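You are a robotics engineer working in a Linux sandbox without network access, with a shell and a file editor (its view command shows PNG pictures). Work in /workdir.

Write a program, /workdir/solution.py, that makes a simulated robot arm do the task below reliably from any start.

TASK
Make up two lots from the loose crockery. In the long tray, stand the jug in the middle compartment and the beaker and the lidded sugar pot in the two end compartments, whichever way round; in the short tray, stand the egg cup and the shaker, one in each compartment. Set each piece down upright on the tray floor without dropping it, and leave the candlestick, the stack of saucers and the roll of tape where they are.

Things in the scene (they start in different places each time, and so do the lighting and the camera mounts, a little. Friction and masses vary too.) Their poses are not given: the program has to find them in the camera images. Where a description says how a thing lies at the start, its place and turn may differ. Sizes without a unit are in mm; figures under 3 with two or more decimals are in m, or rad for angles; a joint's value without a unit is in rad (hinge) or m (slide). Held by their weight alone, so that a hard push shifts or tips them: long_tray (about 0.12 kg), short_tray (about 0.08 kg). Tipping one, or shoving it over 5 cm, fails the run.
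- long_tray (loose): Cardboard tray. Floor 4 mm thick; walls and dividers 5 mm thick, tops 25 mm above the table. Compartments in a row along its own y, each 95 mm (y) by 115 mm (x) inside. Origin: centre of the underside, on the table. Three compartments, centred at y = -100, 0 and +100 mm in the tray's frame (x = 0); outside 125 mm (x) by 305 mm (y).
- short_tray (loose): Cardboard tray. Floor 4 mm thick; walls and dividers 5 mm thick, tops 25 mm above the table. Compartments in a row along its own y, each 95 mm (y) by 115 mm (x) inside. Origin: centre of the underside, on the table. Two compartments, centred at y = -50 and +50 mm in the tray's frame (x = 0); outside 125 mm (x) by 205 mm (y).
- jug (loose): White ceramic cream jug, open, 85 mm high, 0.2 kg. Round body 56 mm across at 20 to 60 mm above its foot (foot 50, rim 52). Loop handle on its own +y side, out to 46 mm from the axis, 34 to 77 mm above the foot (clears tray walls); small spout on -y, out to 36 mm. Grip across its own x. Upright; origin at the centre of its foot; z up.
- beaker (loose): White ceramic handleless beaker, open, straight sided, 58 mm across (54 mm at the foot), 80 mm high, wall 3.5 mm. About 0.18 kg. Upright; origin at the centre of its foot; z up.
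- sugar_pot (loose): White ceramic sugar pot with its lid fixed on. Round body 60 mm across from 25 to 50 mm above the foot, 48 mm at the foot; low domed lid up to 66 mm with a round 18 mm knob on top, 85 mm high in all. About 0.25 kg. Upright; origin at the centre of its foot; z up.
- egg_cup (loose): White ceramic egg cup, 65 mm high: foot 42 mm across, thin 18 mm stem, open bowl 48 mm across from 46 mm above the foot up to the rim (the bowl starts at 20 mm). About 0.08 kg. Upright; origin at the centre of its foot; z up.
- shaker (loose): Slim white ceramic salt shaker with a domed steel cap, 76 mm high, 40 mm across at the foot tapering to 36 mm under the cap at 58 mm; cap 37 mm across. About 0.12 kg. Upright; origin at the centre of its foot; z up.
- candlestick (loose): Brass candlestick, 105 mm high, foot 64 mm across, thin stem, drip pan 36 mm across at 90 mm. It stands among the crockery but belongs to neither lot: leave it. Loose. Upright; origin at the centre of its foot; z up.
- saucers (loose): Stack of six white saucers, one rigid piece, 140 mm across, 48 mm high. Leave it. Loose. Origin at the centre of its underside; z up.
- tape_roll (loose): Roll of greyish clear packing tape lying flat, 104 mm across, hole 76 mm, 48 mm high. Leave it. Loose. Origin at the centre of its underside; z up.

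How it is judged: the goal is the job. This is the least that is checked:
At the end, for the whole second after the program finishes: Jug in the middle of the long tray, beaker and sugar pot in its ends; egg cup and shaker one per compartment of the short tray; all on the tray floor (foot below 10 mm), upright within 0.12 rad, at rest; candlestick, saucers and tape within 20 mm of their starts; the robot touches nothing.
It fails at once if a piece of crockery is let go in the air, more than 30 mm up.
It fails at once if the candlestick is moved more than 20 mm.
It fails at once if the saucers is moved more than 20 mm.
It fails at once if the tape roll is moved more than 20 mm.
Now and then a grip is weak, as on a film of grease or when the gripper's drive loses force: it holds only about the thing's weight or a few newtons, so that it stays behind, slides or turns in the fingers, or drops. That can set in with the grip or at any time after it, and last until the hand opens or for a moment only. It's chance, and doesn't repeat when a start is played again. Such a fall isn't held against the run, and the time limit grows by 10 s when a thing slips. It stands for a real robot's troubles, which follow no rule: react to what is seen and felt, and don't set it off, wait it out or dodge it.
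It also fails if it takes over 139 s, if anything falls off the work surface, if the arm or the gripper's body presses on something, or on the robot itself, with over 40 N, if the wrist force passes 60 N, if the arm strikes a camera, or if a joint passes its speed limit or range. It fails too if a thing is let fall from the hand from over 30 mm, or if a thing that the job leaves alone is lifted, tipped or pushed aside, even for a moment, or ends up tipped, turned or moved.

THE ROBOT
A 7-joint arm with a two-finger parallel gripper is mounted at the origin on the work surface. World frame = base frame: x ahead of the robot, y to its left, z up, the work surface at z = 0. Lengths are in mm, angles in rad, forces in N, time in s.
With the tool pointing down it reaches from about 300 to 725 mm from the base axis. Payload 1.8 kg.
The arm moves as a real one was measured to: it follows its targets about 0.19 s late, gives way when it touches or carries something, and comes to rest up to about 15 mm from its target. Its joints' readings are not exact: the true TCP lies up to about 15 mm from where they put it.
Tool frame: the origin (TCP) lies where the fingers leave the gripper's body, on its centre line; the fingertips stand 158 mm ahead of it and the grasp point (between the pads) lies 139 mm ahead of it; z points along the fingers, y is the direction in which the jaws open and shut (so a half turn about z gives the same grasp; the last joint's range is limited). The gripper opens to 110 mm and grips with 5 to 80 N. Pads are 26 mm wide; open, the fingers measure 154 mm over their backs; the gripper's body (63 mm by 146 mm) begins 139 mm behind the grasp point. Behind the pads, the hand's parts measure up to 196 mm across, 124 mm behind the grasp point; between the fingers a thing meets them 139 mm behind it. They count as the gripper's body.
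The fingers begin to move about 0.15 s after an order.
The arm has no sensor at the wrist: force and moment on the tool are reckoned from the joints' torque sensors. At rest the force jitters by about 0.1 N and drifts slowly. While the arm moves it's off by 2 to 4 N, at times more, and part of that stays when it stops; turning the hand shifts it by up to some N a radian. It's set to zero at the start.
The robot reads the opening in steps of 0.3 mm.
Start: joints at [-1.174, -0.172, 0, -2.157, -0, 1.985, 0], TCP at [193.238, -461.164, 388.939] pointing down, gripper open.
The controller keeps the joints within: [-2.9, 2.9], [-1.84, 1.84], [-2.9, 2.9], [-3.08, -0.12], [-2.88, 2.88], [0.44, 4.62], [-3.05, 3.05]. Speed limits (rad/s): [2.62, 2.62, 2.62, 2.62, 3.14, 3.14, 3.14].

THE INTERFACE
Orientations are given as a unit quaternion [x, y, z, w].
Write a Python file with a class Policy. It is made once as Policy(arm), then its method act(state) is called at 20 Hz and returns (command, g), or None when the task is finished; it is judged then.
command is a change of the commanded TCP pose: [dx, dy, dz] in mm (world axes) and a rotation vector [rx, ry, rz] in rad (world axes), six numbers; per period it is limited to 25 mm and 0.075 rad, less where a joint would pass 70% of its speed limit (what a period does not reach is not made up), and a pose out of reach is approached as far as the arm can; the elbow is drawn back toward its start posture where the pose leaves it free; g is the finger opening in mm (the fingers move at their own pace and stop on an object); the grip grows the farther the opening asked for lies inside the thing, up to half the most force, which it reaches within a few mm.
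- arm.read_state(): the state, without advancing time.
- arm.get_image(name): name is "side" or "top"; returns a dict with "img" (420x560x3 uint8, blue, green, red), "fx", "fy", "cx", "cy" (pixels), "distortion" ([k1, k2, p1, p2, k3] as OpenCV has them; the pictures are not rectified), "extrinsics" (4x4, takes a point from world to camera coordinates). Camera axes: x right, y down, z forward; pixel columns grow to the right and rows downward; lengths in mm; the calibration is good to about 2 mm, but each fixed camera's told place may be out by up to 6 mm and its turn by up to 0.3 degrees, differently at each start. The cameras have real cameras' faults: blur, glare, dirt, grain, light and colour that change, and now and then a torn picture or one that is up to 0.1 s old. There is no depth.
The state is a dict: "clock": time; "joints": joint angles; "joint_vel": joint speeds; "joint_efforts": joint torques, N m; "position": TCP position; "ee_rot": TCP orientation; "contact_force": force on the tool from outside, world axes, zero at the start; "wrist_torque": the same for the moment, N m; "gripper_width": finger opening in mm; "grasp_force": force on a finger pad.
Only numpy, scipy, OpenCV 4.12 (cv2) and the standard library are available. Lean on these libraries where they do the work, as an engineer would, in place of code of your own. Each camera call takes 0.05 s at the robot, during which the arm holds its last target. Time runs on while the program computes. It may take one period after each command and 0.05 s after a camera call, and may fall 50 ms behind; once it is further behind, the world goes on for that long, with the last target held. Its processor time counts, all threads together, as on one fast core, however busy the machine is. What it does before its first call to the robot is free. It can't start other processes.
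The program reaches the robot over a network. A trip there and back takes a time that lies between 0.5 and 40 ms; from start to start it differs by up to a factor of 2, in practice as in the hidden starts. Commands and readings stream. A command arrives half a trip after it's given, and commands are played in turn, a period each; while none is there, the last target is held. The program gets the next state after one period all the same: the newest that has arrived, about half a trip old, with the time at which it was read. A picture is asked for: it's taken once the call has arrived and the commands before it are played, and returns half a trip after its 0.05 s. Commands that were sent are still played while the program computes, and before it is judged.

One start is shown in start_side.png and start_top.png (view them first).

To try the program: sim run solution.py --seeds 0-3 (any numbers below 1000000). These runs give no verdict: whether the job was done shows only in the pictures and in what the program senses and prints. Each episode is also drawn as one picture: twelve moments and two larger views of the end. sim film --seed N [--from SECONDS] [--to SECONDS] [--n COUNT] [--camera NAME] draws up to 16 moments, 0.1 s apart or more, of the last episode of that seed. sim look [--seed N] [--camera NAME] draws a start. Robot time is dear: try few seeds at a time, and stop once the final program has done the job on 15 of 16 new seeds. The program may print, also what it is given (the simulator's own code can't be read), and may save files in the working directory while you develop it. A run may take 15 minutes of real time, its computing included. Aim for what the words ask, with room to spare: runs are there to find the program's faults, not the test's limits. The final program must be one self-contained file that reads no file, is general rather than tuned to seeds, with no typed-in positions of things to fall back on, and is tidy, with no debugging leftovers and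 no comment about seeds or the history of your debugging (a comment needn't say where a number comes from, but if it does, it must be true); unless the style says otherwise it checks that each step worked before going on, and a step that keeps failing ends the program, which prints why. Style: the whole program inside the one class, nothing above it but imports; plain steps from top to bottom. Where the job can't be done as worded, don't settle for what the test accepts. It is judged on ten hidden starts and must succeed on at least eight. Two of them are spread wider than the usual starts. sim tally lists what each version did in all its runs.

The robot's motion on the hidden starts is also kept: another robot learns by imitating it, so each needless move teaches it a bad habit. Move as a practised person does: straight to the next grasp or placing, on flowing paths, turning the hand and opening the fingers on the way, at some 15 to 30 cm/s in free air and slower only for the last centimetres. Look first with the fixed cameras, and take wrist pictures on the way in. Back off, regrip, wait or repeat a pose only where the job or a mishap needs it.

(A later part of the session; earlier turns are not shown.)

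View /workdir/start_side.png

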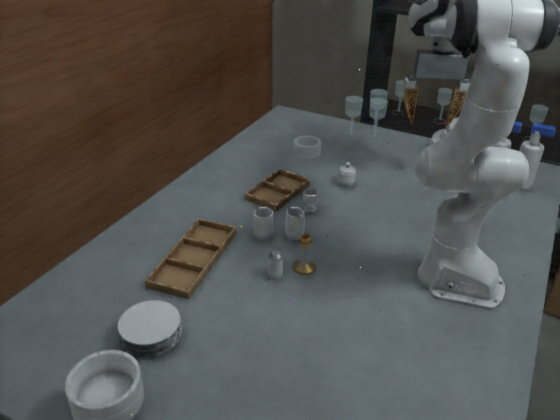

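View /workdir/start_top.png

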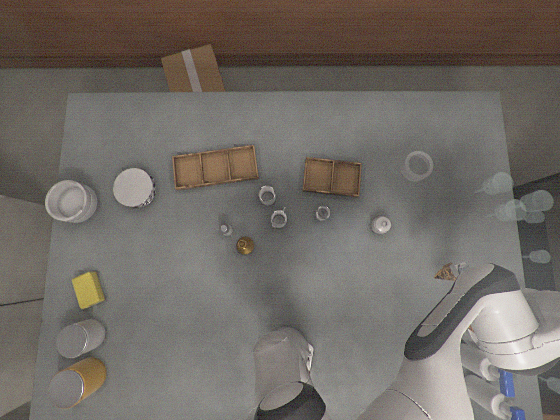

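```bash
cd /workdir && cat -n solution.py | sed -n 1,420p
```

```bash
cd /workdir && cat -n solution.py | sed -n 421,900p; cat mk.py; sim tally
```

```text
     1	import itertools
     2	
     3	import cv2
     4	import numpy as np
     5	from scipy import ndimage
     6	from scipy.spatial.transform import Rotation
     7	
     8	
     9	class Policy:
    10	    """Sorts five pieces of crockery into two trays. Lengths in mm, angles in rad.
    11	
    12	    Things are found by matching their outlines to edges in both pictures. One Kalman
    13	    filter holds their places, the cameras' mounting errors and the joints' offsets.
    14	    The job is a generator that yields one command per period.
    15	    """
    16	
    17	    PERIOD = 0.05
    18	    LAG = 0.22
    19	    PICTURE_AGE = 0.052
    20	    CAMERAS = ("top", "side")
    21	
    22	    # Round things: convex sections, each a list of (radius, height).
    23	    PROFILES = {
    24	        "jug": [[(25, 0), (28, 20), (28, 60), (26, 85)]],
    25	        "beaker": [[(27, 0), (29, 15), (29, 80)]],
    26	        "sugar_pot": [[(24, 0), (30, 25), (30, 50), (26, 58), (10, 66)], [(5, 68), (9, 73), (9, 79), (5, 85)]],
    27	        "egg_cup": [[(21, 0), (21, 3), (9, 10)], [(9, 10), (9, 20)], [(10, 20), (20, 32), (24, 46), (24, 65)]],
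    28	        "shaker": [[(20, 0), (18, 58)], [(18.5, 58), (18.5, 66), (13, 73), (4, 76)]],
    29	        "candlestick": [[(32, 0), (32, 4), (10, 14)], [(9, 14), (9, 80)], [(10, 80), (18, 90), (12, 105)]],
    30	        "saucers": [[(66, 4), (70, 48)]],
    31	        "tape_roll": [[(52, 0), (52, 48)]],
    32	    }
    33	    MOUTHS = {"jug": 22.5, "beaker": 25.5, "egg_cup": 21, "tape_roll": 38}
    34	    # Trays: the centres of their compartments along their own y.
    35	    TRAYS = {"long_tray": (-100, 0, 100), "short_tray": (-50, 50)}
    36	    FLOOR, WALL = 4, 25
    37	    # Pieces: (height of the grasp above the foot, width there).
    38	    GRIPS = {"jug": (52, 56), "beaker": (54, 58), "sugar_pot": (47, 60), "egg_cup": (54, 48), "shaker": (48, 38)}
    39	
    40	    # The arm: modified Denavit-Hartenberg rows (a, d, alpha in quarter turns).
    41	    LINKS = ((0, 333, 0), (0, 0, -1), (0, 316, 1), (82.5, 0, 1), (-82.5, 384, -1), (0, 0, 1), (88, 0, 1))
    42	    WRIST_TO_TCP, TCP_TO_GRASP, GRASP_TO_TIP = 190.5, 139, 19
    43	    JOINT_OFFSETS = (-0.0007, 0.0026, 0.0066, 0.0004, 0.0106, -0.0197, 0)
    44	    CAP = (-2.7, 0, -71.5)
    45	    SPEED, CREEP, ACCELERATION, TURN_RATE = 280, 25, 650, 1.2
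    46	    REACH, SQUEEZE = 785, 18
    47	
    48	    def __init__(self, arm):
    49	        self.arm = arm
    50	        self.models = {name: self.model(name) for name in (*self.PROFILES, *self.TRAYS, "handle")}
    51	        self.heights = {name: max(v[:, 2].max() for v, _, _ in parts) for name, parts in self.models.items()}
    52	
    53	        # Filter state: 7 joint offsets, a shift and a turn of each camera, x and y of each thing.
    54	        self.slots = {c: slice(7 + 6 * i, 13 + 6 * i) for i, c in enumerate(self.CAMERAS)}
    55	        self.slots.update({n: slice(19 + 2 * i, 21 + 2 * i) for i, n in enumerate((*self.PROFILES, *self.TRAYS))})
    56	        self.belief = np.r_[self.JOINT_OFFSETS, np.zeros(32)]
    57	        self.covariance = np.diag(np.r_[[0.005] * 7, ([3] * 3 + [0.0025] * 3) * 2, [100] * 20] ** 2)
    58	        self.yaws = {}
    59	        self.fallen = {}
    60	        self.places = {}
    61	        self.confirmed = set()
    62	        self.backdrop = {}
    63	        self.hand_seen = False
    64	
    65	        # The goal is the wanted grasp point; the pose is the hand's yaw and its lean about the jaws' axis.
    66	        self.state = arm.read_state()
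    67	        self.readings = [self.state]
    68	        self.synchronise()
    69	        self.home = self.goal, self.pose
    70	        self.opening = 110.0
    71	        self.held, self.load = None, np.zeros((0, 3))
    72	        self.steps = self.job()
    73	
    74	    def act(self, state):
    75	        self.state = state
    76	        self.readings = self.readings[-11:] + [state]
    77	        try:
    78	            return next(self.steps, None)
    79	        except RuntimeError as error:
    80	            print("Stopped:", error)
    81	            return None
    82	
    83	    # ------------------------------------------------------------------ the job
    84	
    85	    def job(self):
    86	        self.survey()
    87	        self.share_out_compartments()
    88	        tries = dict.fromkeys(self.GRIPS, 0)
    89	        while True:
    90	            waiting = [name for name in self.GRIPS if not self.in_place(name)]
    91	            if not waiting:
    92	                yield from self.rise(110)
    93	                self.confirm([self.view(c, 2) for c in self.CAMERAS])
    94	                if len(self.confirmed) == len(self.GRIPS):
    95	                    return
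    96	                yield from self.take_stock()
    97	                if all(self.in_place(name) for name in self.GRIPS):
    98	                    return
    99	                continue
   100	            name = self.choose_next(waiting)
   101	            tries[name] += 1
   102	            if tries[name] > 6:
   103	                raise RuntimeError(f"the {name} is still not in its compartment after six tries")
   104	            if name in self.fallen:
   105	                yield from self.stand_up(name)
   106	                yield from self.take_stock(name)
   107	            elif not ((yield from self.pick(name)) and (yield from self.place(name))):
   108	                yield from self.recover(name)
   109	
   110	    def survey(self):
   111	        """Find the trays, the loose things and the hand before the arm moves."""
   112	        for count in (3, 7, 11):
   113	            views = {c: self.view(c, count) for c in self.CAMERAS}
   114	            trays = self.find_trays(views)
   115	            things = trays and self.find_things(views, trays)
   116	            if things:
   117	                break
   118	        else:
   119	            raise RuntimeError("cannot make out the " + ("crockery and the candlestick" if trays else "trays"))
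   120	        for name, fit in {**trays, **things}.items():
   121	            self.belief[self.slots[name]] = fit["top"][:2]
   122	            self.yaws[name] = fit["top"][2]
   123	            for c in self.CAMERAS:
   124	                self.observe_thing(views[c], name, fit[c], 0.3 if name in self.TRAYS else 0.6)
   125	        self.observe_hand(views["side"])
   126	        self.backdrop = {c: self.blank(self.paleness(views[c]), self.GRIPS)["grey_edges"] for c in self.CAMERAS}
   127	
   128	    def share_out_compartments(self):
   129	        """Give each piece a (tray, compartment), the pairs the way round that is shorter to carry."""
   130	        self.places = {"jug": ("long_tray", 0)}
   131	        for tray, pair in (("long_tray", ("beaker", "sugar_pot")), ("short_tray", ("egg_cup", "shaker"))):
   132	            end = self.TRAYS[tray][-1]
   133	            options = [dict(zip(pair, ((tray, y), (tray, -y)))) for y in (end, -end)]
   134	            self.places.update(min(options, key=lambda option: sum(
   135	                np.linalg.norm(self.compartment(*place) - self.where(name)) for name, place in option.items())))
   136	
   137	    def choose_next(self, waiting):
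   138	        """A piece that has gone astray, or else the nearest one with room for the fingers."""
   139	        astray = [name for name in waiting if name in self.fallen or self.ground(self.where(name))]
   140	        return astray[0] if astray else min(waiting, key=lambda name: (
   141	            self.choose_yaw(name, self.grasp_point(name))[0] + np.linalg.norm(self.grasp_point(name) - self.goal)))
   142	
   143	    def pick(self, name):
   144	        """Reach for an upright piece and take hold of it. True if that worked."""
   145	        _, yaw, room = self.choose_yaw(name, self.grasp_point(name))
   146	        width = self.GRIPS[name][1]
   147	        if not (yield from self.travel(lambda: self.grasp_point(name), (yaw, 0), width + 2 * room, until=self.bumped)):
   148	            return False
   149	        return (yield from self.grip(name))
   150	
   151	    def place(self, name):
   152	        """Carry the held piece to its compartment and set it down. True if that worked."""
   153	        spot = self.compartment(*self.places[name])
   154	        spot *= 1 - np.clip(np.hypot(*spot) - (self.REACH - 25), 0, 12) / np.hypot(*spot)
   155	        _, yaw, room = self.choose_yaw(name, np.r_[spot, self.FLOOR + self.GRIPS[name][0]])
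   156	        return (yield from self.set_down(spot, (yaw, 0), room))
   157	
   158	    def grip(self, name):
   159	        """Close the fingers on a piece, and once more if the grip feels weak. True if it is held."""
   160	        width, apart = self.GRIPS[name][1], self.opening
   161	        yield from self.settle()
   162	        for _ in range(3):
   163	            for _ in range(25):
   164	                self.opening = max(self.opening - 6, width - self.SQUEEZE)
   165	                yield self.command(steer=False)
   166	                if self.state["grasp_force"] > 15 and self.opening == width - self.SQUEEZE:
   167	                    break
   168	            self.look()
   169	            yield self.command(steer=False)
   170	            if not width - 12 < self.state["gripper_width"] < width + (22 if name in self.fallen else 6):
   171	                break
   172	            if self.state["grasp_force"] > 32:
   173	                point, attitude = self.hand()
   174	                self.held, self.load = name, attitude.inv().apply(self.surface(name) - point)
   175	                return True
   176	            yield from self.release(apart)
   177	        yield from self.release(apart)
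   178	        return False
   179	
   180	    def set_down(self, spot, pose, room):
   181	        """Carry the load to a spot, creep down until it rests and let go. False if it is lost on the way."""
   182	        name, turned = self.held, pose[0] - self.pose[0]
   183	        height = self.ground(spot) - self.attitude(pose).apply(self.load)[:, 2].min()
   184	        if not (yield from self.travel(np.r_[spot, height + 11], pose, end_speed=self.CREEP, until=self.emptied)):
   185	            return False
   186	        while not self.resting() and self.hand()[0][2] > height - 5 and self.goal[2] > height - 20:
   187	            self.goal = self.goal - [0, 0, self.CREEP * self.PERIOD]
   188	            yield self.command(steer=False)
   189	        self.goal[2] = max(self.goal[2] + 2, self.hand()[0][2] - 4)
   190	        if self.emptied():
   191	            return False
   192	        yield from self.release(self.GRIPS[name][1] + 2 * room)
   193	        self.belief[self.slots[name]] = self.hand()[0][:2]
   194	        self.yaws[name] += turned
   195	        return True
   196	
   197	    def release(self, opening):
   198	        self.opening = opening
   199	        self.held, self.load = None, np.zeros((0, 3))
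   200	        for _ in range(30):
   201	            yield self.command(steer=False)
   202	            if self.state["gripper_width"] > opening - 4:
   203	                return
   204	        raise RuntimeError("the fingers do not open")
   205	
   206	    def look(self):
   207	        """Measure the hand in both pictures, and check the pieces placed so far."""
   208	        views = [self.view(c) for c in self.CAMERAS]
   209	        for view in views:
   210	            self.observe_hand(view)
   211	        self.hand_seen = True
   212	        self.confirm(views)
   213	
   214	    def confirm(self, views):
   215	        """Note which placed pieces are seen standing in their compartments."""
   216	        unsure = [name for name in self.GRIPS if self.in_place(name) and name not in self.confirmed]
   217	        for view in views if unsure else ():
   218	            view = self.changes(view)
   219	            for name in unsure:
   220	                if self.recheck([view], name, 8)[1] > (0.33 if view["name"] == "top" else 0.25):
   221	                    self.confirmed.add(name)
   222	
   223	    # ------------------------------------------------------------------ mishaps
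   224	
   225	    def recover(self, name):
   226	        """After a failed grip or a slip: see if the piece stayed behind, or else search for it."""
   227	        nearby = np.linalg.norm(self.hand()[0][:2] - self.where(name)) < 60
   228	        self.held, self.load = None, np.zeros((0, 3))
   229	        opening = max(self.opening, self.GRIPS[name][1] + 14)
   230	        yield from self.rise(max(self.heights[name] + 55 - self.goal[2], 10), opening)
   231	        if nearby:
   232	            spot, score = self.recheck([self.corrected(self.view("side", 3))], name, 24)
   233	            if score > 0.35:
   234	                self.belief[self.slots[name]] = spot
   235	                return
   236	        yield from self.take_stock(name)
   237	
   238	    def take_stock(self, lost=None):
   239	        """Draw the arm out of the cameras' way and find the trays and every piece again."""
   240	        if self.pose[1]:
   241	            yield from self.travel(np.r_[self.goal[:2], self.home[0][2]], self.pose * [1, 0])
   242	        yield from self.travel(*self.home)
   243	        yield from self.settle()
   244	        views = [self.view(c, 3) for c in self.CAMERAS]
   245	        self.synchronise()
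   246	        for name in self.TRAYS:
   247	            pose, _ = self.refine([self.corrected(view) for view in views], name, np.r_[self.where(name), self.yaws[name]], 16, 0.06)
   248	            self.belief[self.slots[name]], self.yaws[name] = pose[:2], pose[2]
   249	        views = [self.changes(view) for view in views]
   250	        missing = [name for name in self.GRIPS if name == lost or name in self.fallen]
   251	        for name in self.GRIPS:
   252	            if name not in missing:
   253	                self.belief[self.slots[name]], score = self.recheck(views, name, 20)
   254	                # The round sugar pot looks much the same lying down, so it has to match better.
   255	                if score < (0.4 if name == "sugar_pot" else 0.28):
   256	                    missing.append(name)
   257	        self.fallen = {}
   258	        while missing:
   259	            name = missing.pop(0)
   260	            known = [other for other in self.PROFILES if other != name and other not in missing]
   261	            score, centre, axis = self.search([self.blank(view, known) for view in views], name)
   262	            if score < 20:
   263	                raise RuntimeError(f"cannot find the {name}")
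   264	            self.belief[self.slots[name]] = centre[:2]
   265	            if axis[2] < 0.985:
   266	                self.fallen[name] = centre[2], axis
   267	        if "jug" not in self.fallen:
   268	            self.yaws["jug"], _ = self.find_handle(views, [self.where("jug")] * 2)
   269	        self.confirmed = {name for name in self.GRIPS if self.in_place(name)}
   270	
   271	    def stand_up(self, name):
   272	        """Grip a fallen piece with the hand leaning toward its top, and tip it upright on a clear spot.
   273	
   274	        If the hand has no room to lean that far, lay the piece on a clear spot for the next try.
   275	        """
   276	        (z, axis), (height, width) = self.fallen[name], self.GRIPS[name]
   277	        middle = np.r_[self.where(name), z] + axis * (height - 6 - self.heights[name] / 2)
   278	        tilt = np.arccos(axis[2])
   279	        headings = [np.arctan2(axis[1], axis[0])] if tilt < 3 else np.arange(8) * np.pi / 4
   280	        options = []
   281	        for heading, half_turns, lean, lift, room in itertools.product(
   282	                headings, range(-2, 3), np.arange(-3, 4) * 0.26, (0, 4, 8, 12), (20, 12, 7)):
   283	            sign = -1 if half_turns % 2 else 1
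   284	            pose = np.array([heading + half_turns * np.pi, sign * lean])
   285	            tipping = tilt if tilt - lean < 1.06 else tilt - np.pi / 2
   286	            if abs(tipping - lean) < 1.06 and abs(pose[0]) < 3.2:
   287	                cost = self.cost(middle + [0, 0, lift], pose, width + 2 * room, name) + 60 * abs(tipping - lean)
   288	                cost += 300 * (tipping != tilt) + 40 * abs(lean) + 4 * (20 - room)
   289	                cost += 2 * lift ** 2 if name != "jug" else 4 * (lift - 8) ** 2
   290	                options.append((cost, lift, room, sign, tipping, tuple(pose)))
   291	        cost, lift, room, sign, tipping, pose = min(options)
   292	        if cost > 5000:
   293	            raise RuntimeError(f"the {name} has fallen where the hand cannot get at it")
   294	        if not (yield from self.travel(middle + [0, 0, lift], pose, width + 2 * room, until=self.bumped)):
   295	            return
   296	        if not (yield from self.grip(name)):
   297	            return
   298	
   299	        lean = pose[1] - sign * tipping
   300	        height = -self.attitude((0, lean)).apply(self.load)[:, 2].min()
   301	        spots = self.box(range(350, 651, 50), range(-400, 401, 50), (height,))
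   302	        spots = spots[[self.tray_gap(spot) > 60 for spot in spots]]
   303	        options = []
   304	        for yaw in pose[0] + np.arange(-5, 6) * 0.4:
   305	            costs = self.cost(spots, (yaw, lean), width + 40, name, 40, self.load) + np.linalg.norm(spots - self.goal, axis=1)
   306	            if tipping != tilt:
   307	                costs += self.cost(spots, (yaw, sign * 0.78), width + 40, name, 40)
   308	            options.append((costs.min(), yaw, costs.argmin()))
   309	        _, yaw, best = min(options)
   310	        yield from self.set_down(spots[best, :2], (yaw, lean), 20)
   311	        self.held, self.load = None, np.zeros((0, 3))
   312	        self.fallen.pop(name)
   313	
   314	    # ------------------------------------------------------------------ touch
   315	
   316	    def push(self):
   317	        """How much the upward force on the hand has just risen."""
   318	        forces = [s["contact_force"][2] for s in self.readings]
   319	        return forces[-1] - np.median(forces[:-1])
   320	
   321	    def bumped(self):
   322	        return self.push() > 12
   323	
   324	    def resting(self):
   325	        before, now = self.readings[-2:]
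   326	        sinking = (before["position"][2] - now["position"][2]) / self.PERIOD
   327	        stalled = sinking < 0.4 * self.CREEP
   328	        return self.push() > 7 or (stalled and (self.push() > 2.5 or self.hand()[0][2] > self.goal[2] + 15))
   329	
   330	    def emptied(self):
   331	        return self.state["gripper_width"] < self.opening + 2
   332	
   333	    # ------------------------------------------------------------------ room and paths
   334	
   335	    def where(self, name):
   336	        return self.belief[self.slots[name]].copy()
   337	
   338	    def turn(self, yaw):
   339	        c, s = np.cos(yaw), np.sin(yaw)
   340	        return np.array([[c, -s, 0], [s, c, 0], [0, 0, 1]])
   341	
   342	    def attitude(self, pose):
   343	        yaw, lean = np.transpose(pose)
   344	        return Rotation.from_euler("xyz", np.transpose([np.pi + 0 * yaw, lean, yaw]))
   345	
   346	    def local(self, name, points):
   347	        """The x and y of points in a thing's own frame."""
   348	        return np.moveaxis((points[..., :2] - self.where(name)) @ self.turn(self.yaws[name])[:2, :2], -1, 0)
   349	
   350	    def compartment(self, tray, cell):
   351	        return self.where(tray) + self.turn(self.yaws[tray])[:2, 1] * cell
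   352	
   353	    def outside(self, tray, x, y):
   354	        return np.maximum(abs(x) - 62.5, abs(y) - self.TRAYS[tray][-1] - 52.5)
   355	
   356	    def tray_gap(self, spot):
   357	        """How far a spot lies outside the nearest tray."""
   358	        return min((self.outside(tray, *self.local(tray, spot)) for tray in self.TRAYS if tray in self.yaws), default=np.inf)
   359	
   360	    def ground(self, spot):
   361	        """The height of the table or the tray floor at a spot."""
   362	        return self.FLOOR if self.tray_gap(spot) < 0 else 0
   363	
   364	    def in_place(self, name):
   365	        tray, cell = self.places[name]
   366	        x, y = self.local(tray, self.where(name))
   367	        return name not in self.fallen and abs(x) < 45 and abs(y - cell) < 35
   368	
   369	    def grasp_point(self, name):
   370	        return np.r_[self.where(name), self.ground(self.where(name)) + self.GRIPS[name][0]]
   371	
   372	    def tipped(self, name, centre, axis):
   373	        """The rotation and origin of a round thing with the given centre and axis."""
   374	        rotation = Rotation.from_euler("yz", [np.arccos(axis[2]), np.arctan2(axis[1], axis[0])]).as_matrix()
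   375	        return rotation, centre - axis * self.heights[name] / 2
   376	
   377	    def surface(self, name):
   378	        """Points on a round thing where it is now."""
   379	        parts, spot = self.models[name], self.where(name)
   380	        if name in self.fallen:
   381	            z, axis = self.fallen[name]
   382	            rotation, origin = self.tipped(name, np.r_[spot, z], axis)
   383	        else:
   384	            rotation, origin = self.turn(self.yaws[name]), np.r_[spot, self.ground(spot)]
   385	            parts = parts + (self.models["handle"] if name == "jug" else [])
   386	        return np.vstack([v if len(v) < 24 else v[::2] for v, _, _ in parts]) @ rotation.T + origin
   387	
   388	    def bulk(self, opening):
   389	        """Points on the fingers, the gripper's body and the wrist, in tool axes from the grasp point."""
   390	        fingers = [(x, side * (opening / 2 + y), self.GRASP_TO_TIP - up)
   391	                   for up in range(0, 130, 10) for y in (0, min(6 + 0.42 * up, 43))
   392	                   for x in (-13, 0, 13) for side in (-1, 1)]
   393	        body = self.box((-32, 32), np.linspace(-98, 98, 7), (-124, -165, -210))
   394	        wrist = self.box((-60, 60), (-60, 0, 60), (-240, -290, -340))
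   395	        return np.vstack([fingers, body, wrist])
   396	
   397	    def distances(self, points, skip):
   398	        """Level distances from points to every obstacle (last axis), and the obstacles' heights."""
   399	        gaps, tops = [], []
   400	        for name in self.yaws:
   401	            x, y = self.local(name, points)
   402	            if name in self.TRAYS:
   403	                inside = np.minimum(57.5 - abs(x), 47.5 - abs(y[..., None] - self.TRAYS[name]).min(-1))
   404	                gaps += [self.outside(name, x, y), np.maximum(self.outside(name, x, y), inside)]
   405	                tops += [self.FLOOR, self.WALL]
   406	            elif name in self.fallen and name != skip:
   407	                gaps.append(np.hypot(x, y) - 50)
   408	                tops.append(self.surface(name)[:, 2].max() + 10)
   409	            elif name != skip:
   410	                for radius, top in (np.max(section, 0) for section in self.PROFILES[name]):
   411	                    gaps.append(np.hypot(x, y) - radius)
   412	                    tops.append(top + self.FLOOR)
   413	                if name == "jug":
   414	                    gaps.append(np.hypot(x, np.maximum(abs(y) - 40, 0)) - 6)
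   415	                    tops.append(tops[-1])
   416	        return np.stack(gaps, -1), np.array(tops)
   417	
   418	    def cost(self, spots, pose, opening, name, margin=20, load=()):
   419	        """How awkward a pose of the hand is at each spot: the turn, the lack of room, the arm's limits."""
   420	        attitude = self.attitude(pose)
```

```text
   421	        hand = attitude.apply(self.bulk(opening))
   422	        points = spots[..., None, :] + (np.vstack([hand, attitude.apply(load)]) if len(load) else hand)
   423	        gaps, tops = self.distances(points, name)
   424	        gap = np.maximum(gaps, margin * (points[..., 2:] - tops) / 3).min((-1, -2))
   425	        wrist = spots - attitude.apply([0, 0, self.WRIST_TO_TCP + self.TCP_TO_GRASP])
   426	        reach = np.hypot(wrist[..., 0], wrist[..., 1])
   427	        twist = abs(pose[0] - np.arctan2(wrist[..., 1], wrist[..., 0]))
   428	        barred = (twist > 2.4 - 0.6 * abs(pose[1])) | (spots[..., 2] + hand[:, 2].min() < 2.5)
   429	        barred |= (reach < 300 + 180 * abs(pose[1])) | (reach > self.REACH - 70 * abs(pose[1]))
   430	        return 60 * abs(pose[0] - self.pose[0]) + 2 * np.clip(margin - gap, 0, margin + 15) ** 2 + 1e4 * barred
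   431	
   432	    def choose_yaw(self, name, point):
   433	        """The least turn that leaves room to go down at a point: (cost, yaw, room at each pad)."""
   434	        yaws = self.pose[0] + np.arange(-15, 16) * np.pi / 18
   435	        if name == "jug" and not self.held:
   436	            yaws = self.yaws[name] % np.pi + np.add.outer(np.arange(-1.5, 1) * np.pi, [-0.1, 0, 0.1]).ravel()
   437	        load = self.load[point[2] - self.load[:, 2] > self.WALL + 8]
   438	        options = []
   439	        for yaw in sorted(yaws, key=lambda yaw: abs(yaw - self.pose[0])):
   440	            for room, penalty in ((13, 0), (10, 45), (7, 130)):
   441	                if not options or 60 * abs(yaw - self.pose[0]) + penalty < min(options)[0]:
   442	                    cost = self.cost(point, (yaw, 0), self.GRIPS[name][1] + 2 * room, name, load=load)
   443	                    options.append((cost + penalty, yaw, room))
   444	        return min(options)
   445	
   446	    def cruising_height(self, end, pose, opening):
   447	        """The lowest height of the grasp point at which hand and load pass over everything on the way."""
   448	        share = np.linspace(0, 1, int(np.linalg.norm(end - self.goal) / 25) + 8)
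   449	        frames = self.attitude(self.pose + np.outer(self.ease(share), pose - self.pose)).as_matrix()
   450	        points = np.vstack([self.bulk(opening), self.load]) @ frames.transpose(0, 2, 1)
   451	        points[..., :2] += (self.goal + np.outer(share, end - self.goal))[:, None, :2]
   452	        gaps, tops = self.distances(points, self.held)
   453	        needed = np.where(gaps < 22, tops, 0) - points[..., 2:]
   454	        return max(needed.max() + 28, self.goal[2] + 65 if self.held else 0, end[2])
   455	
   456	    def ease(self, share):
   457	        return share * share * (3 - 2 * share)
   458	
   459	    def route(self, end, pose, opening, end_speed):
   460	        """Up, over and down with rounded corners: a point and the share of the turn for each period."""
   461	        start, angle = self.goal, np.linalg.norm(pose - self.pose)
   462	        corners, height = [start, end], 0
   463	        if angle > 0.01 or np.any(start[:2] != end[:2]):
   464	            height = self.cruising_height(end, pose, opening)
   465	            corners = [start, np.r_[start[:2], max(height, start[2])], np.r_[end[:2], height], end]
   466	            corners = [start] + [b for a, b in zip(corners, corners[1:]) if np.linalg.norm(b - a) > 0.01]
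   467	        line = [start]
   468	        t = np.linspace(0, 1, 20)[:, None]
   469	        for before, corner, after in zip(corners, corners[1:], corners[2:]):
   470	            ends = []
   471	            for leg in (before - corner, after - corner):
   472	                length = np.linalg.norm(leg)
   473	                ends.append(corner + leg / length * (min(70, length / 2) if leg[:2].any() else min(35, length)))
   474	            line.extend((1 - t) ** 2 * ends[0] + 2 * t * (1 - t) * corner + t ** 2 * ends[1])
   475	        line = np.array(line + [end])
   476	        run = np.r_[0, np.cumsum(np.linalg.norm(np.diff(line, axis=0), axis=1))]
   477	        s, ds = np.linspace(0, max(run[-1], 1), int(run[-1] / 2) + 5, retstep=True)
   478	        path = np.column_stack([np.interp(s, run, column) for column in line.T])
   479	
   480	        # The hand turns while it is above everything.
   481	        first, last = s[path[:, 2] >= min(height - 18, path[:, 2].max() - 5)][[0, -1]]
   482	        span = max(last - first, ds)
   483	        share = self.ease(np.clip((s - first) / span, 0, 1))
   484	
   485	        bend = np.linalg.norm(np.gradient(np.gradient(path, ds, axis=0), ds, axis=0), axis=1)
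   486	        speed = np.minimum(self.SPEED, np.sqrt(self.ACCELERATION / (ndimage.uniform_filter1d(bend, 5) + 1e-6)))
   487	        rate = self.TURN_RATE * (0.6 if pose[1] or self.pose[1] else 1)
   488	        turning = (s >= first) & (s <= last)
   489	        speed[turning] = np.minimum(speed[turning], rate * span / (1.35 * angle + 1e-6))
   490	        left = s[-1] - s
   491	        speed = np.minimum(speed, np.sqrt(end_speed ** 2 + 320 * left * (1 + left / 80)))
   492	        speed[0] = 0
   493	        gain = 2 * self.ACCELERATION * s
   494	        square = np.minimum.accumulate(speed ** 2 - gain) + gain
   495	        speed = np.sqrt(np.maximum(np.minimum.accumulate((square + gain)[::-1])[::-1] - gain, 0))
   496	        times = np.r_[0, np.cumsum(2 * ds / (speed[1:] + speed[:-1]))]
   497	        ticks = np.linspace(0, times[-1], int(times[-1] / self.PERIOD) + 2)[1:]
   498	        return np.column_stack([np.interp(ticks, times, column) for column in (*path.T, share)])
   499	
   500	    # ------------------------------------------------------------------ motion
   501	
   502	    def travel(self, target, pose, opening=None, end_speed=0, until=None):
   503	        """Move the grasp point to a target, turning and setting the fingers on the way. False if cut short."""
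   504	        aim = target if callable(target) else lambda: target
   505	        end, first, pose = aim(), self.pose, np.array(pose)
   506	        opening = opening or self.opening
   507	        for *point, share in self.route(end, pose, max(opening, self.state["gripper_width"]), end_speed):
   508	            if until and until():
   509	                self.goal = np.r_[self.goal[:2], max(self.goal[2], self.hand()[0][2])]
   510	                return False
   511	            if share > 0.9 and not self.hand_seen:
   512	                self.look()
   513	            self.goal = point + (aim() - end) * share
   514	            self.pose = first + (pose - first) * share
   515	            if share > 0.1:
   516	                self.opening = opening
   517	            yield self.command()
   518	        return True
   519	
   520	    def rise(self, distance, opening=None):
   521	        yield from self.travel(self.goal + [0, 0, distance], self.pose, opening)
   522	        yield from self.settle()
   523	
   524	    def settle(self):
   525	        """Let the arm catch up with its goal."""
   526	        for _ in range(10):
   527	            if np.linalg.norm(self.hand()[0] - self.goal) < 3.5:
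   528	                return
   529	            yield self.command()
   530	
   531	    def synchronise(self):
   532	        """With the arm at rest in free air, take its pose as the commanded one."""
   533	        self.sent = self.state["position"].copy(), Rotation.from_quat(self.state["ee_rot"])
   534	        self.goal, attitude = self.hand()
   535	        self.pose = np.array([attitude.as_euler("xyz")[2], 0])
   536	        self.trail = []
   537	        self.drift, self.trim = np.zeros((2, 6))
   538	
   539	    def command(self, steer=True):
   540	        """One period's command toward the goal, trimmed by how far the arm has strayed from its path."""
   541	        point, attitude = self.hand()
   542	        wanted = self.attitude(self.pose)
   543	        self.trail = self.trail[-10:] + [(self.state["clock"], *self.goal, *self.pose)]
   544	        if steer:
   545	            clocks, *columns = np.transpose(self.trail)
   546	            moments = self.state["clock"] - self.LAG + np.array([-0.08, 0, 0.08])
   547	            due = np.transpose([np.interp(moments, clocks, column) for column in columns])
   548	            velocity = (due[2, :3] - due[0, :3]) / 0.16
   549	            stray = due[:, :3].mean(0) - point
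   550	            stray = np.clip(stray - velocity * (velocity @ stray) / (velocity @ velocity + 30 ** 2), -10, 10)
   551	            tilt = (self.attitude(due[1, 3:]) * attitude.inv()).as_rotvec() * [1, 1, 0]
   552	            self.drift *= np.exp(-np.linalg.norm(velocity[:2]) * self.PERIOD / 25)
   553	            self.drift += np.r_[0.1 * stray, 0.04 * tilt]
   554	            # A drift this large means that commands were cut short, so the record of them is put right.
   555	            lost = self.drift - np.clip(self.drift, [-10] * 3 + [-0.03] * 3, [10] * 3 + [0.03] * 3)
   556	            self.drift -= lost
   557	            self.sent = self.sent[0] - lost[:3], Rotation.from_rotvec(-lost[3:]) * self.sent[1]
   558	            self.trim += 0.5 * (self.drift + np.r_[0.5 * stray, 0.3 * tilt] - self.trim)
   559	        told = Rotation.from_quat(self.state["ee_rot"])
   560	        rotation = told * attitude.inv() * wanted
   561	        reach = [0, 0, self.TCP_TO_GRASP]
   562	        tcp = self.state["position"] + self.goal + self.trim[:3] - point + told.apply(reach) - rotation.apply(reach)
   563	        move = tcp - self.sent[0]
   564	        spin = (Rotation.from_rotvec(self.trim[3:]) * rotation * self.sent[1].inv()).as_rotvec()
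   565	        move *= min(1, 22 / (np.linalg.norm(move) + 1e-9))
   566	        spin *= min(1, 0.072 / (np.linalg.norm(spin) + 1e-9))
   567	        self.sent = self.sent[0] + move, Rotation.from_rotvec(spin) * self.sent[1]
   568	        return np.r_[move, spin], float(self.opening)
   569	
   570	    def wrist(self, joints):
   571	        """The frame of the last joint."""
   572	        frame = np.eye(4)
   573	        for (a, d, quarter), q in zip(self.LINKS, joints):
   574	            ca, sa, c, s = 1 - abs(quarter), quarter, np.cos(q), np.sin(q)
   575	            frame = frame @ [[c, -s, 0, a], [s * ca, c * ca, -sa, -sa * d], [s * sa, c * sa, ca, ca * d], [0, 0, 0, 1]]
   576	        return frame
   577	
   578	    def hand(self):
   579	        """Where the grasp point really is, and the hand's attitude."""
   580	        frame = self.wrist(self.state["joints"] + self.belief[:7])
   581	        return frame[:3, 3] + frame[:3, 2] * (self.WRIST_TO_TCP + self.TCP_TO_GRASP), Rotation.from_matrix(frame[:3, :3])
   582	
   583	    # ------------------------------------------------------------------ the filter
   584	
   585	    def update(self, predict, pixel, noise):
   586	        """Kalman update from one image point; an implausible one is ignored."""
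   587	        expected = predict(self.belief)
   588	        steps = np.diag(np.sqrt(np.diag(self.covariance)) * 0.01)
   589	        slope = np.transpose([(predict(self.belief + step) - expected) / step.max() for step in steps])
   590	        spread = slope @ self.covariance @ slope.T + noise
   591	        surprise = pixel - expected
   592	        if surprise @ np.linalg.solve(spread, surprise) < 20:
   593	            gain = self.covariance @ slope.T @ np.linalg.inv(spread)
   594	            self.belief = self.belief + gain @ surprise
   595	            self.covariance = self.covariance - gain @ spread @ gain.T
   596	
   597	    def corrected(self, view, belief=None):
   598	        """A view with its camera's mounting error taken out."""
   599	        error = (self.belief if belief is None else belief)[self.slots[view["name"]]]
   600	        rotation = view["extrinsics"][:3, :3] @ cv2.Rodrigues(error[3:])[0]
   601	        return {**view, "extrinsics": np.c_[rotation, -rotation @ (self.eye(view) + error[:3])]}
   602	
   603	    def observe_thing(self, view, name, pose, sigma):
   604	        z = 0.6 * self.heights[name]
   605	        self.update(lambda b: self.project(self.corrected(view, b), np.r_[b[self.slots[name]], z]),
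   606	                    self.project(view, np.r_[pose[:2], z]), np.eye(2) * sigma ** 2)
   607	
   608	    def observe_hand(self, view):
   609	        """Measure the fingers in the side view, or the dark cap on the wrist in the top view."""
   610	        if view["name"] == "top":
   611	            joints, mark = np.r_[view["joints"][:6], 0], np.array(self.CAP)
   612	            a = np.linspace(0, 2 * np.pi, 32, endpoint=False)
   613	            cap = mark + np.c_[31.2 * np.cos(a), 34 * np.sin(a), 3 * np.cos(a)]
   614	            groups = [([(cap, -1, False)], "grey_edges", 0, 1)]
   615	        else:
   616	            joints, mark = view["joints"], np.array([0, 0, self.WRIST_TO_TCP + 70])
   617	            groups = self.hand_model(self.state["gripper_width"])
   618	
   619	        def predict(belief, ahead=0.0):
   620	            frame = self.wrist(joints + belief[:7] + ahead * self.state["joint_vel"] * ([1] * 6 + [0]))
   621	            return self.project(self.corrected(view, belief), frame[:3, :3] @ mark + frame[:3, 3])
   622	
   623	        frame = self.wrist(joints + self.belief[:7])
   624	        camera = self.corrected(view)
   625	        outlines = [self.outline(camera, parts, frame[:3, :3], frame[:3, 3], 2) for parts, *_ in groups]
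   626	        shift = np.zeros(2)
   627	        for shifts in (self.grid(11, 1), self.grid(1, 0.2)):
   628	            scores = sum(weight * self.match(view[field], *outline, shift + shifts, flip)
   629	                         for outline, (_, field, flip, weight) in zip(outlines, groups))
   630	            shift = shift + shifts[scores.argmax()]
   631	        if scores.max() > 0.5:
   632	            blur = predict(self.belief, 0.04) - predict(self.belief)
   633	            self.update(predict, predict(self.belief) + shift, np.eye(2) * 0.5 ** 2 + np.outer(blur, blur))
   634	
   635	    # ------------------------------------------------------------------ models
   636	
   637	    def lathe(self, profile):
   638	        a = np.linspace(0, 2 * np.pi, 24, endpoint=False)
   639	        return np.vstack([np.c_[r * np.cos(a), r * np.sin(a), np.full(24, z)] for r, z in profile])
   640	
   641	    def box(self, xs, ys, zs):
   642	        return np.array(list(itertools.product(xs, ys, zs)), float)
   643	
   644	    def model(self, name):
   645	        """Convex parts: (vertices, 1 if lighter than its surroundings or else -1, whether it hides others)."""
   646	        if name in self.TRAYS:
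   647	            half = self.TRAYS[name][-1] + 52.5
   648	            return [(self.box((-62.5, 62.5), (-half, half), (0, self.WALL)), 1, True)]
   649	        if name == "handle":
   650	            knots = [self.box((-4, 4), (y - 3, y + 3), (z - 3, z + 3)) for y, z in ((28, 75), (43, 71), (43, 51), (30, 38))]
   651	            spout = self.box((-6, 6), (-36, -25), (79, 85))
< truncated lines 232-321 >
...[:, 0]
   742	        return (np.maximum(across, -flip * across) - 0.7 * abs(along)).mean(1)
   743	
   744	    def grid(self, radius, step):
   745	        a = np.arange(-radius, radius + step / 2, step)
   746	        return np.stack(np.meshgrid(a, a, indexing="ij"), -1).reshape(-1, 2)
   747	
   748	    def score(self, view, name, yaw, origin, offsets, step=1.5):
   749	        """How well an upright thing matches a view at each level offset from a pose."""
   750	        outline = self.outline(view, self.models[name], self.turn(yaw), origin, step)
   751	        middle = origin + [0, 0, 0.6 * self.heights[name]]
   752	        shifts = self.project(view, middle + offsets @ np.eye(2, 3)) - self.project(view, middle)
   753	        if name in self.TRAYS or name == "candlestick":
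   754	            return self.match(view["orange_edges"], *outline, shifts, 0)
   755	        return self.match(view["grey_edges"], *outline, shifts, 0.5)
   756	
   757	    def refine(self, views, name, pose, radius, swing=0.0):
   758	        """The best (x, y, yaw) of an upright thing near a given one, and its mean score in the views."""
   759	        base = self.ground(pose) if name in self.GRIPS else 0
   760	        for offsets, span in ((self.grid(radius, 2), swing), (self.grid(2, 0.5), swing / 4)):
   761	            yaws = pose[2] + np.linspace(-span, span, 7 if span else 1)
   762	            scores = np.mean([[self.score(view, name, yaw, np.r_[pose[:2], base], offsets) for yaw in yaws]
   763	                              for view in views], 0)
   764	            i, j = np.unravel_index(scores.argmax(), scores.shape)
   765	            pose = np.r_[pose[:2] + offsets[j], yaws[i]]
   766	        return pose, scores.max()
   767	
   768	    def recheck(self, views, name, radius):
   769	        """Where a piece stands near its believed place, and the score."""
   770	        pose, score = self.refine(views, name, np.r_[self.where(name), 0], radius)
   771	        return pose[:2], score
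   772	
   773	    def blank(self, view, names):
   774	        """A view without the edges of some round things."""
   775	        mask = np.zeros(view["img"].shape[:2], np.uint8)
   776	        for name in names:
   777	            cv2.fillConvexPoly(mask, cv2.convexHull(self.project(view, self.surface(name)).round().astype(np.int32)), 1)
   778	        return {**view, "grey_edges": view["grey_edges"] * (1 - cv2.dilate(mask, None, iterations=2))[..., None]}
   779	
   780	    def paleness(self, view):
   781	        """A corrected view whose grey edges also tell white from the trays' brown."""
   782	        return {**self.corrected(view), "grey_edges": self.edges(view["grey"] - 0.5 * view["orange"], 0.6, 0.025)}
   783	
   784	    def changes(self, view):
   785	        """The same, with the edges of the scene as it was without the crockery faded out."""
   786	        view = self.paleness(view)
   787	        now, before = view["grey_edges"], self.backdrop[view["name"]]
   788	        shared = (now[..., 0] * before[..., 0] + now[..., 1] * before[..., 1]) / (now[..., 0] ** 2 + now[..., 1] ** 2 + 0.05)
   789	        return {**view, "grey_edges": now * (1 - 0.8 * np.clip(shared, 0, 1))[..., None]}
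   790	
   791	    # ------------------------------------------------------------------ finding things
   792	
   793	    def table(self, view, image, z):
   794	        """An image resampled on a level 5 mm grid over the work area, and the grid's points."""
   795	        points = np.moveaxis(np.mgrid[200:850:5, -600:600:5, z:z + 1][..., 0], 0, -1).astype(float)
   796	        return self.sample(view, image, points), points
   797	
   798	    def find_trays(self, views):
   799	        """Brown rectangles of the trays' sizes, the long one first: their poses in each view, or None."""
   800	        brown, points = self.table(views["top"], views["top"]["orange"], 15)
   801	        brown -= np.median(brown)
   802	        brown = np.clip(brown / (0.6 * np.percentile(brown, 96)), 0, 1).astype(np.float32)
   803	        fits = {}
   804	        for name in self.TRAYS:
   805	            peaks = []
   806	            for yaw in np.arange(-np.pi / 2, np.pi / 2, 0.07):
   807	                d = self.outside(name, *(self.grid(190, 5) @ self.turn(yaw)[:2, :2]).T).reshape(77, 77)
   808	                inner, ring = d < 0, (d > 3) & (d < 18)
   809	                kernel = inner / inner.sum() - 0.5 * ring / ring.sum()
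   810	                _, best, _, (j, i) = cv2.minMaxLoc(cv2.filter2D(brown, -1, kernel, borderType=cv2.BORDER_CONSTANT))
   811	                peaks.append((best, *points[i, j, :2], yaw))
   812	            top, quality = self.refine([views["top"]], name, np.array(max(peaks)[1:]), 8, 0.06)
   813	            if quality < 0.4:
   814	                return None
   815	            fits[name] = {"top": top, "side": self.refine([views["side"]], name, top, 40, 0.03)[0]}
   816	            local = (points[..., :2] - top[:2]) @ self.turn(top[2])[:2, :2]
   817	            brown[self.outside(name, local[..., 0], local[..., 1]) < 5] = 0
   818	        return fits
   819	
   820	    def find_things(self, views, trays):
   821	        """The round things' poses in each view, no two at one place, or None. The trays show how far the views disagree."""
   822	        skew = np.mean([fit["side"][:2] - fit["top"][:2] for fit in trays.values()], 0)
   823	        options = {name: self.sightings(views, name, skew) for name in (*self.GRIPS, "candlestick")}
   824	        best, chosen = -np.inf, None
   825	        for fits in itertools.product(*options.values()):
   826	            total = sum(fit["score"] for fit in fits)
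   827	            if total > best and all(np.hypot(*(a["top"] - b["top"])[:2]) > 42 for a, b in itertools.combinations(fits, 2)):
   828	                best, chosen = total, dict(zip(options, fits))
   829	        if chosen is None or min(fit["score"] for fit in chosen.values()) < 0.4:
   830	            return None
   831	        return {**chosen, **{name: self.sightings(views, name, skew)[0] for name in ("saucers", "tape_roll")}}
   832	
   833	    def sightings(self, views, name, skew):
   834	        """The likeliest few places of an upright thing anywhere in reach, best first."""
   835	        large = name in ("saucers", "tape_roll")
   836	        offsets = self.grid(48, 4)
   837	        maps = {}
   838	        for c, (dx, dy) in (("top", (0, 0)), ("side", skew)):
   839	            tiles = [self.score(views[c], name, 0, np.array([x + dx, y + dy, 0]), offsets, 5 if large else 3)
   840	                     if 260 < np.hypot(x, y) < (900 if large else 740) else np.zeros(len(offsets))
   841	                     for x in range(270, 671, 100) for y in range(-600, 601, 100)]
   842	            maps[c] = np.reshape(tiles, (5, 13, 25, 25)).transpose(0, 2, 1, 3).reshape(125, 325)
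   843	        total = maps["top"] + ndimage.maximum_filter(maps["side"], 5)
   844	        rows, columns = np.nonzero(total == ndimage.maximum_filter(total, 15))
   845	        fits = []
   846	        for k in np.argsort(-total[rows, columns])[:5 if name in self.GRIPS else 2]:
   847	            top, top_score = self.refine([views["top"]], name, np.array([222 + 4 * rows[k], -648 + 4 * columns[k], 0]), 2)
   848	            side, side_score = self.refine([views["side"]], name, top + np.r_[skew, 0], 8)
   849	            fit = {"top": top, "side": side, "score": top_score + side_score}
   850	            if name == "jug":
   851	                top[2], handle_score = self.find_handle([views["top"], views["side"]], [top, side])
   852	                fit["score"] += 0.5 * handle_score
   853	            fits.append(fit)
   854	        return sorted(fits, key=lambda fit: -fit["score"])
   855	
   856	    def find_handle(self, views, spots):
   857	        """The upright jug's yaw, from its handle and spout, and the score."""
   858	        yaws = np.arange(36) * np.pi / 18
   859	        scores = np.sum([[self.score(view, "handle", yaw, np.r_[spot[:2], self.ground(spot)],
   860	                                     self.grid(1.5, 1.5), 0.7).max() for yaw in yaws] for view, spot in zip(views, spots)], 0)
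   861	        return yaws[scores.argmax()], scores.max()
   862	
   863	    def search(self, views, name):
   864	        """A piece that may stand, lean or lie anywhere: (evidence, centre, axis)."""
   865	        # Start from the places with fresh edges in both views.
   866	        activity = 1
   867	        for view in views:
   868	            strength, points = self.table(view, np.linalg.norm(view["grey_edges"], axis=2) ** 2, 35)
   869	            activity = activity * cv2.GaussianBlur(strength, (0, 0), 4)
   870	        activity[np.hypot(points[..., 0], points[..., 1]) > 800] = 0
   871	        peaks = activity == ndimage.maximum_filter(activity, 13)
   872	        sites = points[peaks][np.argsort(-activity[peaks])[:4]]
   873	
   874	        # On the open table it stands or lies flat; at a tray it may also lean, or lie on the walls.
   875	        guesses = []
   876	        steps = np.arange(-35, 36, 3.5)
   877	        for site in sites:
   878	            leaning = [(0.4, 8), (0.8, 12), (1.2, 18), (1.95, 18)] if self.tray_gap(site) < 50 else []
   879	            on_its_rim = [(np.pi, 1)] if name in self.MOUTHS else []
   880	            for tilt, count in [(0, 1), (np.pi / 2, 24)] + leaning + on_its_rim:
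   881	                raised = (self.WALL - self.FLOOR,) if self.tray_gap(site) < 0 and 1 < tilt < 2 else ()
   882	                guesses += [self.fit(views, name, site, heading, tilt, self.box(steps, steps, (0, *raised)), 3, rest=True)
   883	                            for heading in np.arange(count) * 2 * np.pi / count]
   884	
   885	        # Fit the best guesses and the best upright one closely, the first two also end for end.
   886	        guesses.sort(key=lambda guess: -guess[0])
   887	        guesses = guesses[:6] + [next(guess for guess in guesses if guess[3] == 0)]
   888	        guesses += [self.fit(views, name, centre, heading + np.pi, np.pi - tilt, self.grid(21, 3) @ np.eye(2, 3), 3)
   889	                    for _, centre, heading, tilt, _ in guesses[:2] if tilt > 1]
   890	        fits = []
   891	        for best in guesses:
   892	            free = self.tray_gap(best[1]) < 30 and 0 < best[3] < np.pi
   893	            for swing, shift in ((0.15, 2), (0.07, 1.5), (0.04, 1)):
   894	                _, centre, heading, tilt, _ = best
   895	                steps, swings = np.arange(-2, 3) * shift, (0, -swing, swing)
   896	                offsets = self.box(steps, steps, steps if free else (0,))
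   897	                best = max((self.fit(views, name, centre, heading + a, tilt + b, offsets, 1.5)
   898	                            for a in swings for b in (swings if free else (0,))), key=lambda fit: fit[0])
   899	            score, centre, _, _, axis = best
   900	            if name == "jug":
# builds dev.py = solution + logging
s=open('solution.py').read().replace('class Policy:','class Base:')
s+='''

import pickle, time, os
class Rec:
    def __init__(s,arm): s.arm=arm; s.pics=[]
    def read_state(s): return s.arm.read_state()
    def get_image(s,n):
        f=s.arm.get_image(n); s.pics.append((n,s.arm.read_state(),f)); return f
class Policy(Base):
    def __init__(s,arm):
        s.log=[]; s.ev=[]; s.phase=''; super().__init__(Rec(arm)); s.tag=None
    def note(s,*a):
        t='%.2f '%s.state['clock']+' '.join(str(np.round(x,2)) if isinstance(x,(float,np.ndarray,np.floating)) else str(x) for x in a); s.ev.append(t); print(t)
    def dump(s):
        if s.tag is None: s.tag='%d_%04d'%(time.time()%1e6,abs(s.arm.pics[0][2]['extrinsics'][0,3]*1e3)%1e4); print('LOG',s.tag)
        pickle.dump(dict(log=s.log,ev=s.ev,pics=s.arm.pics,belief=s.belief),open('logs/%s.pkl'%s.tag,'wb'))
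    def act(s,state):
        r=super().act(state)
        s.log.append(dict(st=state,goal=s.goal.copy(),hand=s.hand()[0],att=s.attitude(s.pose).as_quat(),pose=s.pose.copy(),yaws=dict(s.yaws),fallen=dict(s.fallen),load=s.load,hatt=s.hand()[1].as_quat(),trim=s.trim.copy(),g=s.opening,held=s.held,phase=s.phase,where={n:s.where(n) for n in s.yaws}))
        if r is None or (state['clock']>130 and len(s.log)%60==0): s.dump()
        return r
def wrap(n):
    f=getattr(Base,n)
    def g(s,*a,**k):
        old=s.phase; s.phase=n+':'+(a[0] if a and isinstance(a[0],str) else '')
        r=yield from f(s,*a,**k)
        if n!='travel': s.note(n,*[x for x in a if isinstance(x,(str,float,int))],'->',r,'hand',s.hand()[0],'err',s.hand()[0]-s.goal,'w',s.state['gripper_width'],'F',s.state['grasp_force'],len(s.confirmed))
        s.phase=old
        return r
    setattr(Policy,n,g)
_search=Base.search
def search(s,v,n):
    r=_search(s,v,n); s.note('search',n,*r); return r
Policy.search=search
_re=Base.recheck
def recheck(s,v,n,rad):
    r=_re(s,v,n,rad)
    if rad>8 or all(s.in_place(k) for k in s.GRIPS): s.note('  recheck',[x['name'] for x in v],n,r[0]-s.where(n),r[1])
    return r
Policy.recheck=recheck
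import inspect
for n in ('pick','place','set_down','recover','stand_up','take_stock'):
    if hasattr(Base,n) and inspect.isgeneratorfunction(getattr(Base,n)): wrap(n)
'''
open('dev.py','w').write(s)
versions 1-3: 14 runs
version 4, exp2.py: 6 runs, on seeds 12-17; peak wrist force 10 N, highest fall 0 mm, largest shift of a thing to be left alone 0 mm
version 5, dev.py: 2 runs, on seeds 0-1; peak wrist force 3 N, highest fall 0 mm, largest shift of a thing to be left alone 0 mm
version 6, dev.py: 2 runs, on seeds 0-1; peak wrist force 6 N, highest fall 0 mm, largest shift of a thing to be left alone 0 mm
version 7, dev.py: 8 runs, on seeds 2-9; peak wrist force 7 N, highest fall 0 mm, largest shift of a thing to be left alone 0 mm
version 8, dev.py: 2 runs, on seeds 18-19; peak wrist force 6 N, highest fall 0 mm, largest shift of a thing to be left alone 0 mm
version 9, devt.py: 1 runs, on seeds 20; peak wrist force 24 N, highest fall 1 mm, largest shift of a thing to be left alone 0 mm
version 10, devt.py: 1 runs, on seeds 21; peak wrist force 7 N, highest fall 2 mm, largest shift of a thing to be left alone 0 mm
version 11, devd.py: 4 runs, on seeds 22-25; peak wrist force 7 N, highest fall 15 mm, largest shift of a thing to be left alone 0 mm
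version 12, exp3.py: 1 runs, on seeds 4; peak wrist force 4 N, highest fall 0 mm, largest shift of a thing to be left alone 0 mm
version 13, devt.py: 2 runs, on seeds 21-22; peak wrist force 6 N, highest fall 11 mm, largest shift of a thing to be left alone 0 mm
version 14, devt.py: 2 runs, on seeds 23-24; peak wrist force 6 N, highest fall 4 mm, largest shift of a thing to be left alone 0 mm
version 15, cap.py: 30 runs, on seeds 100-129; peak wrist force 0 N, highest fall 0 mm, largest shift of a thing to be left alone 0 mm
The program as it stands hasn't run.
```

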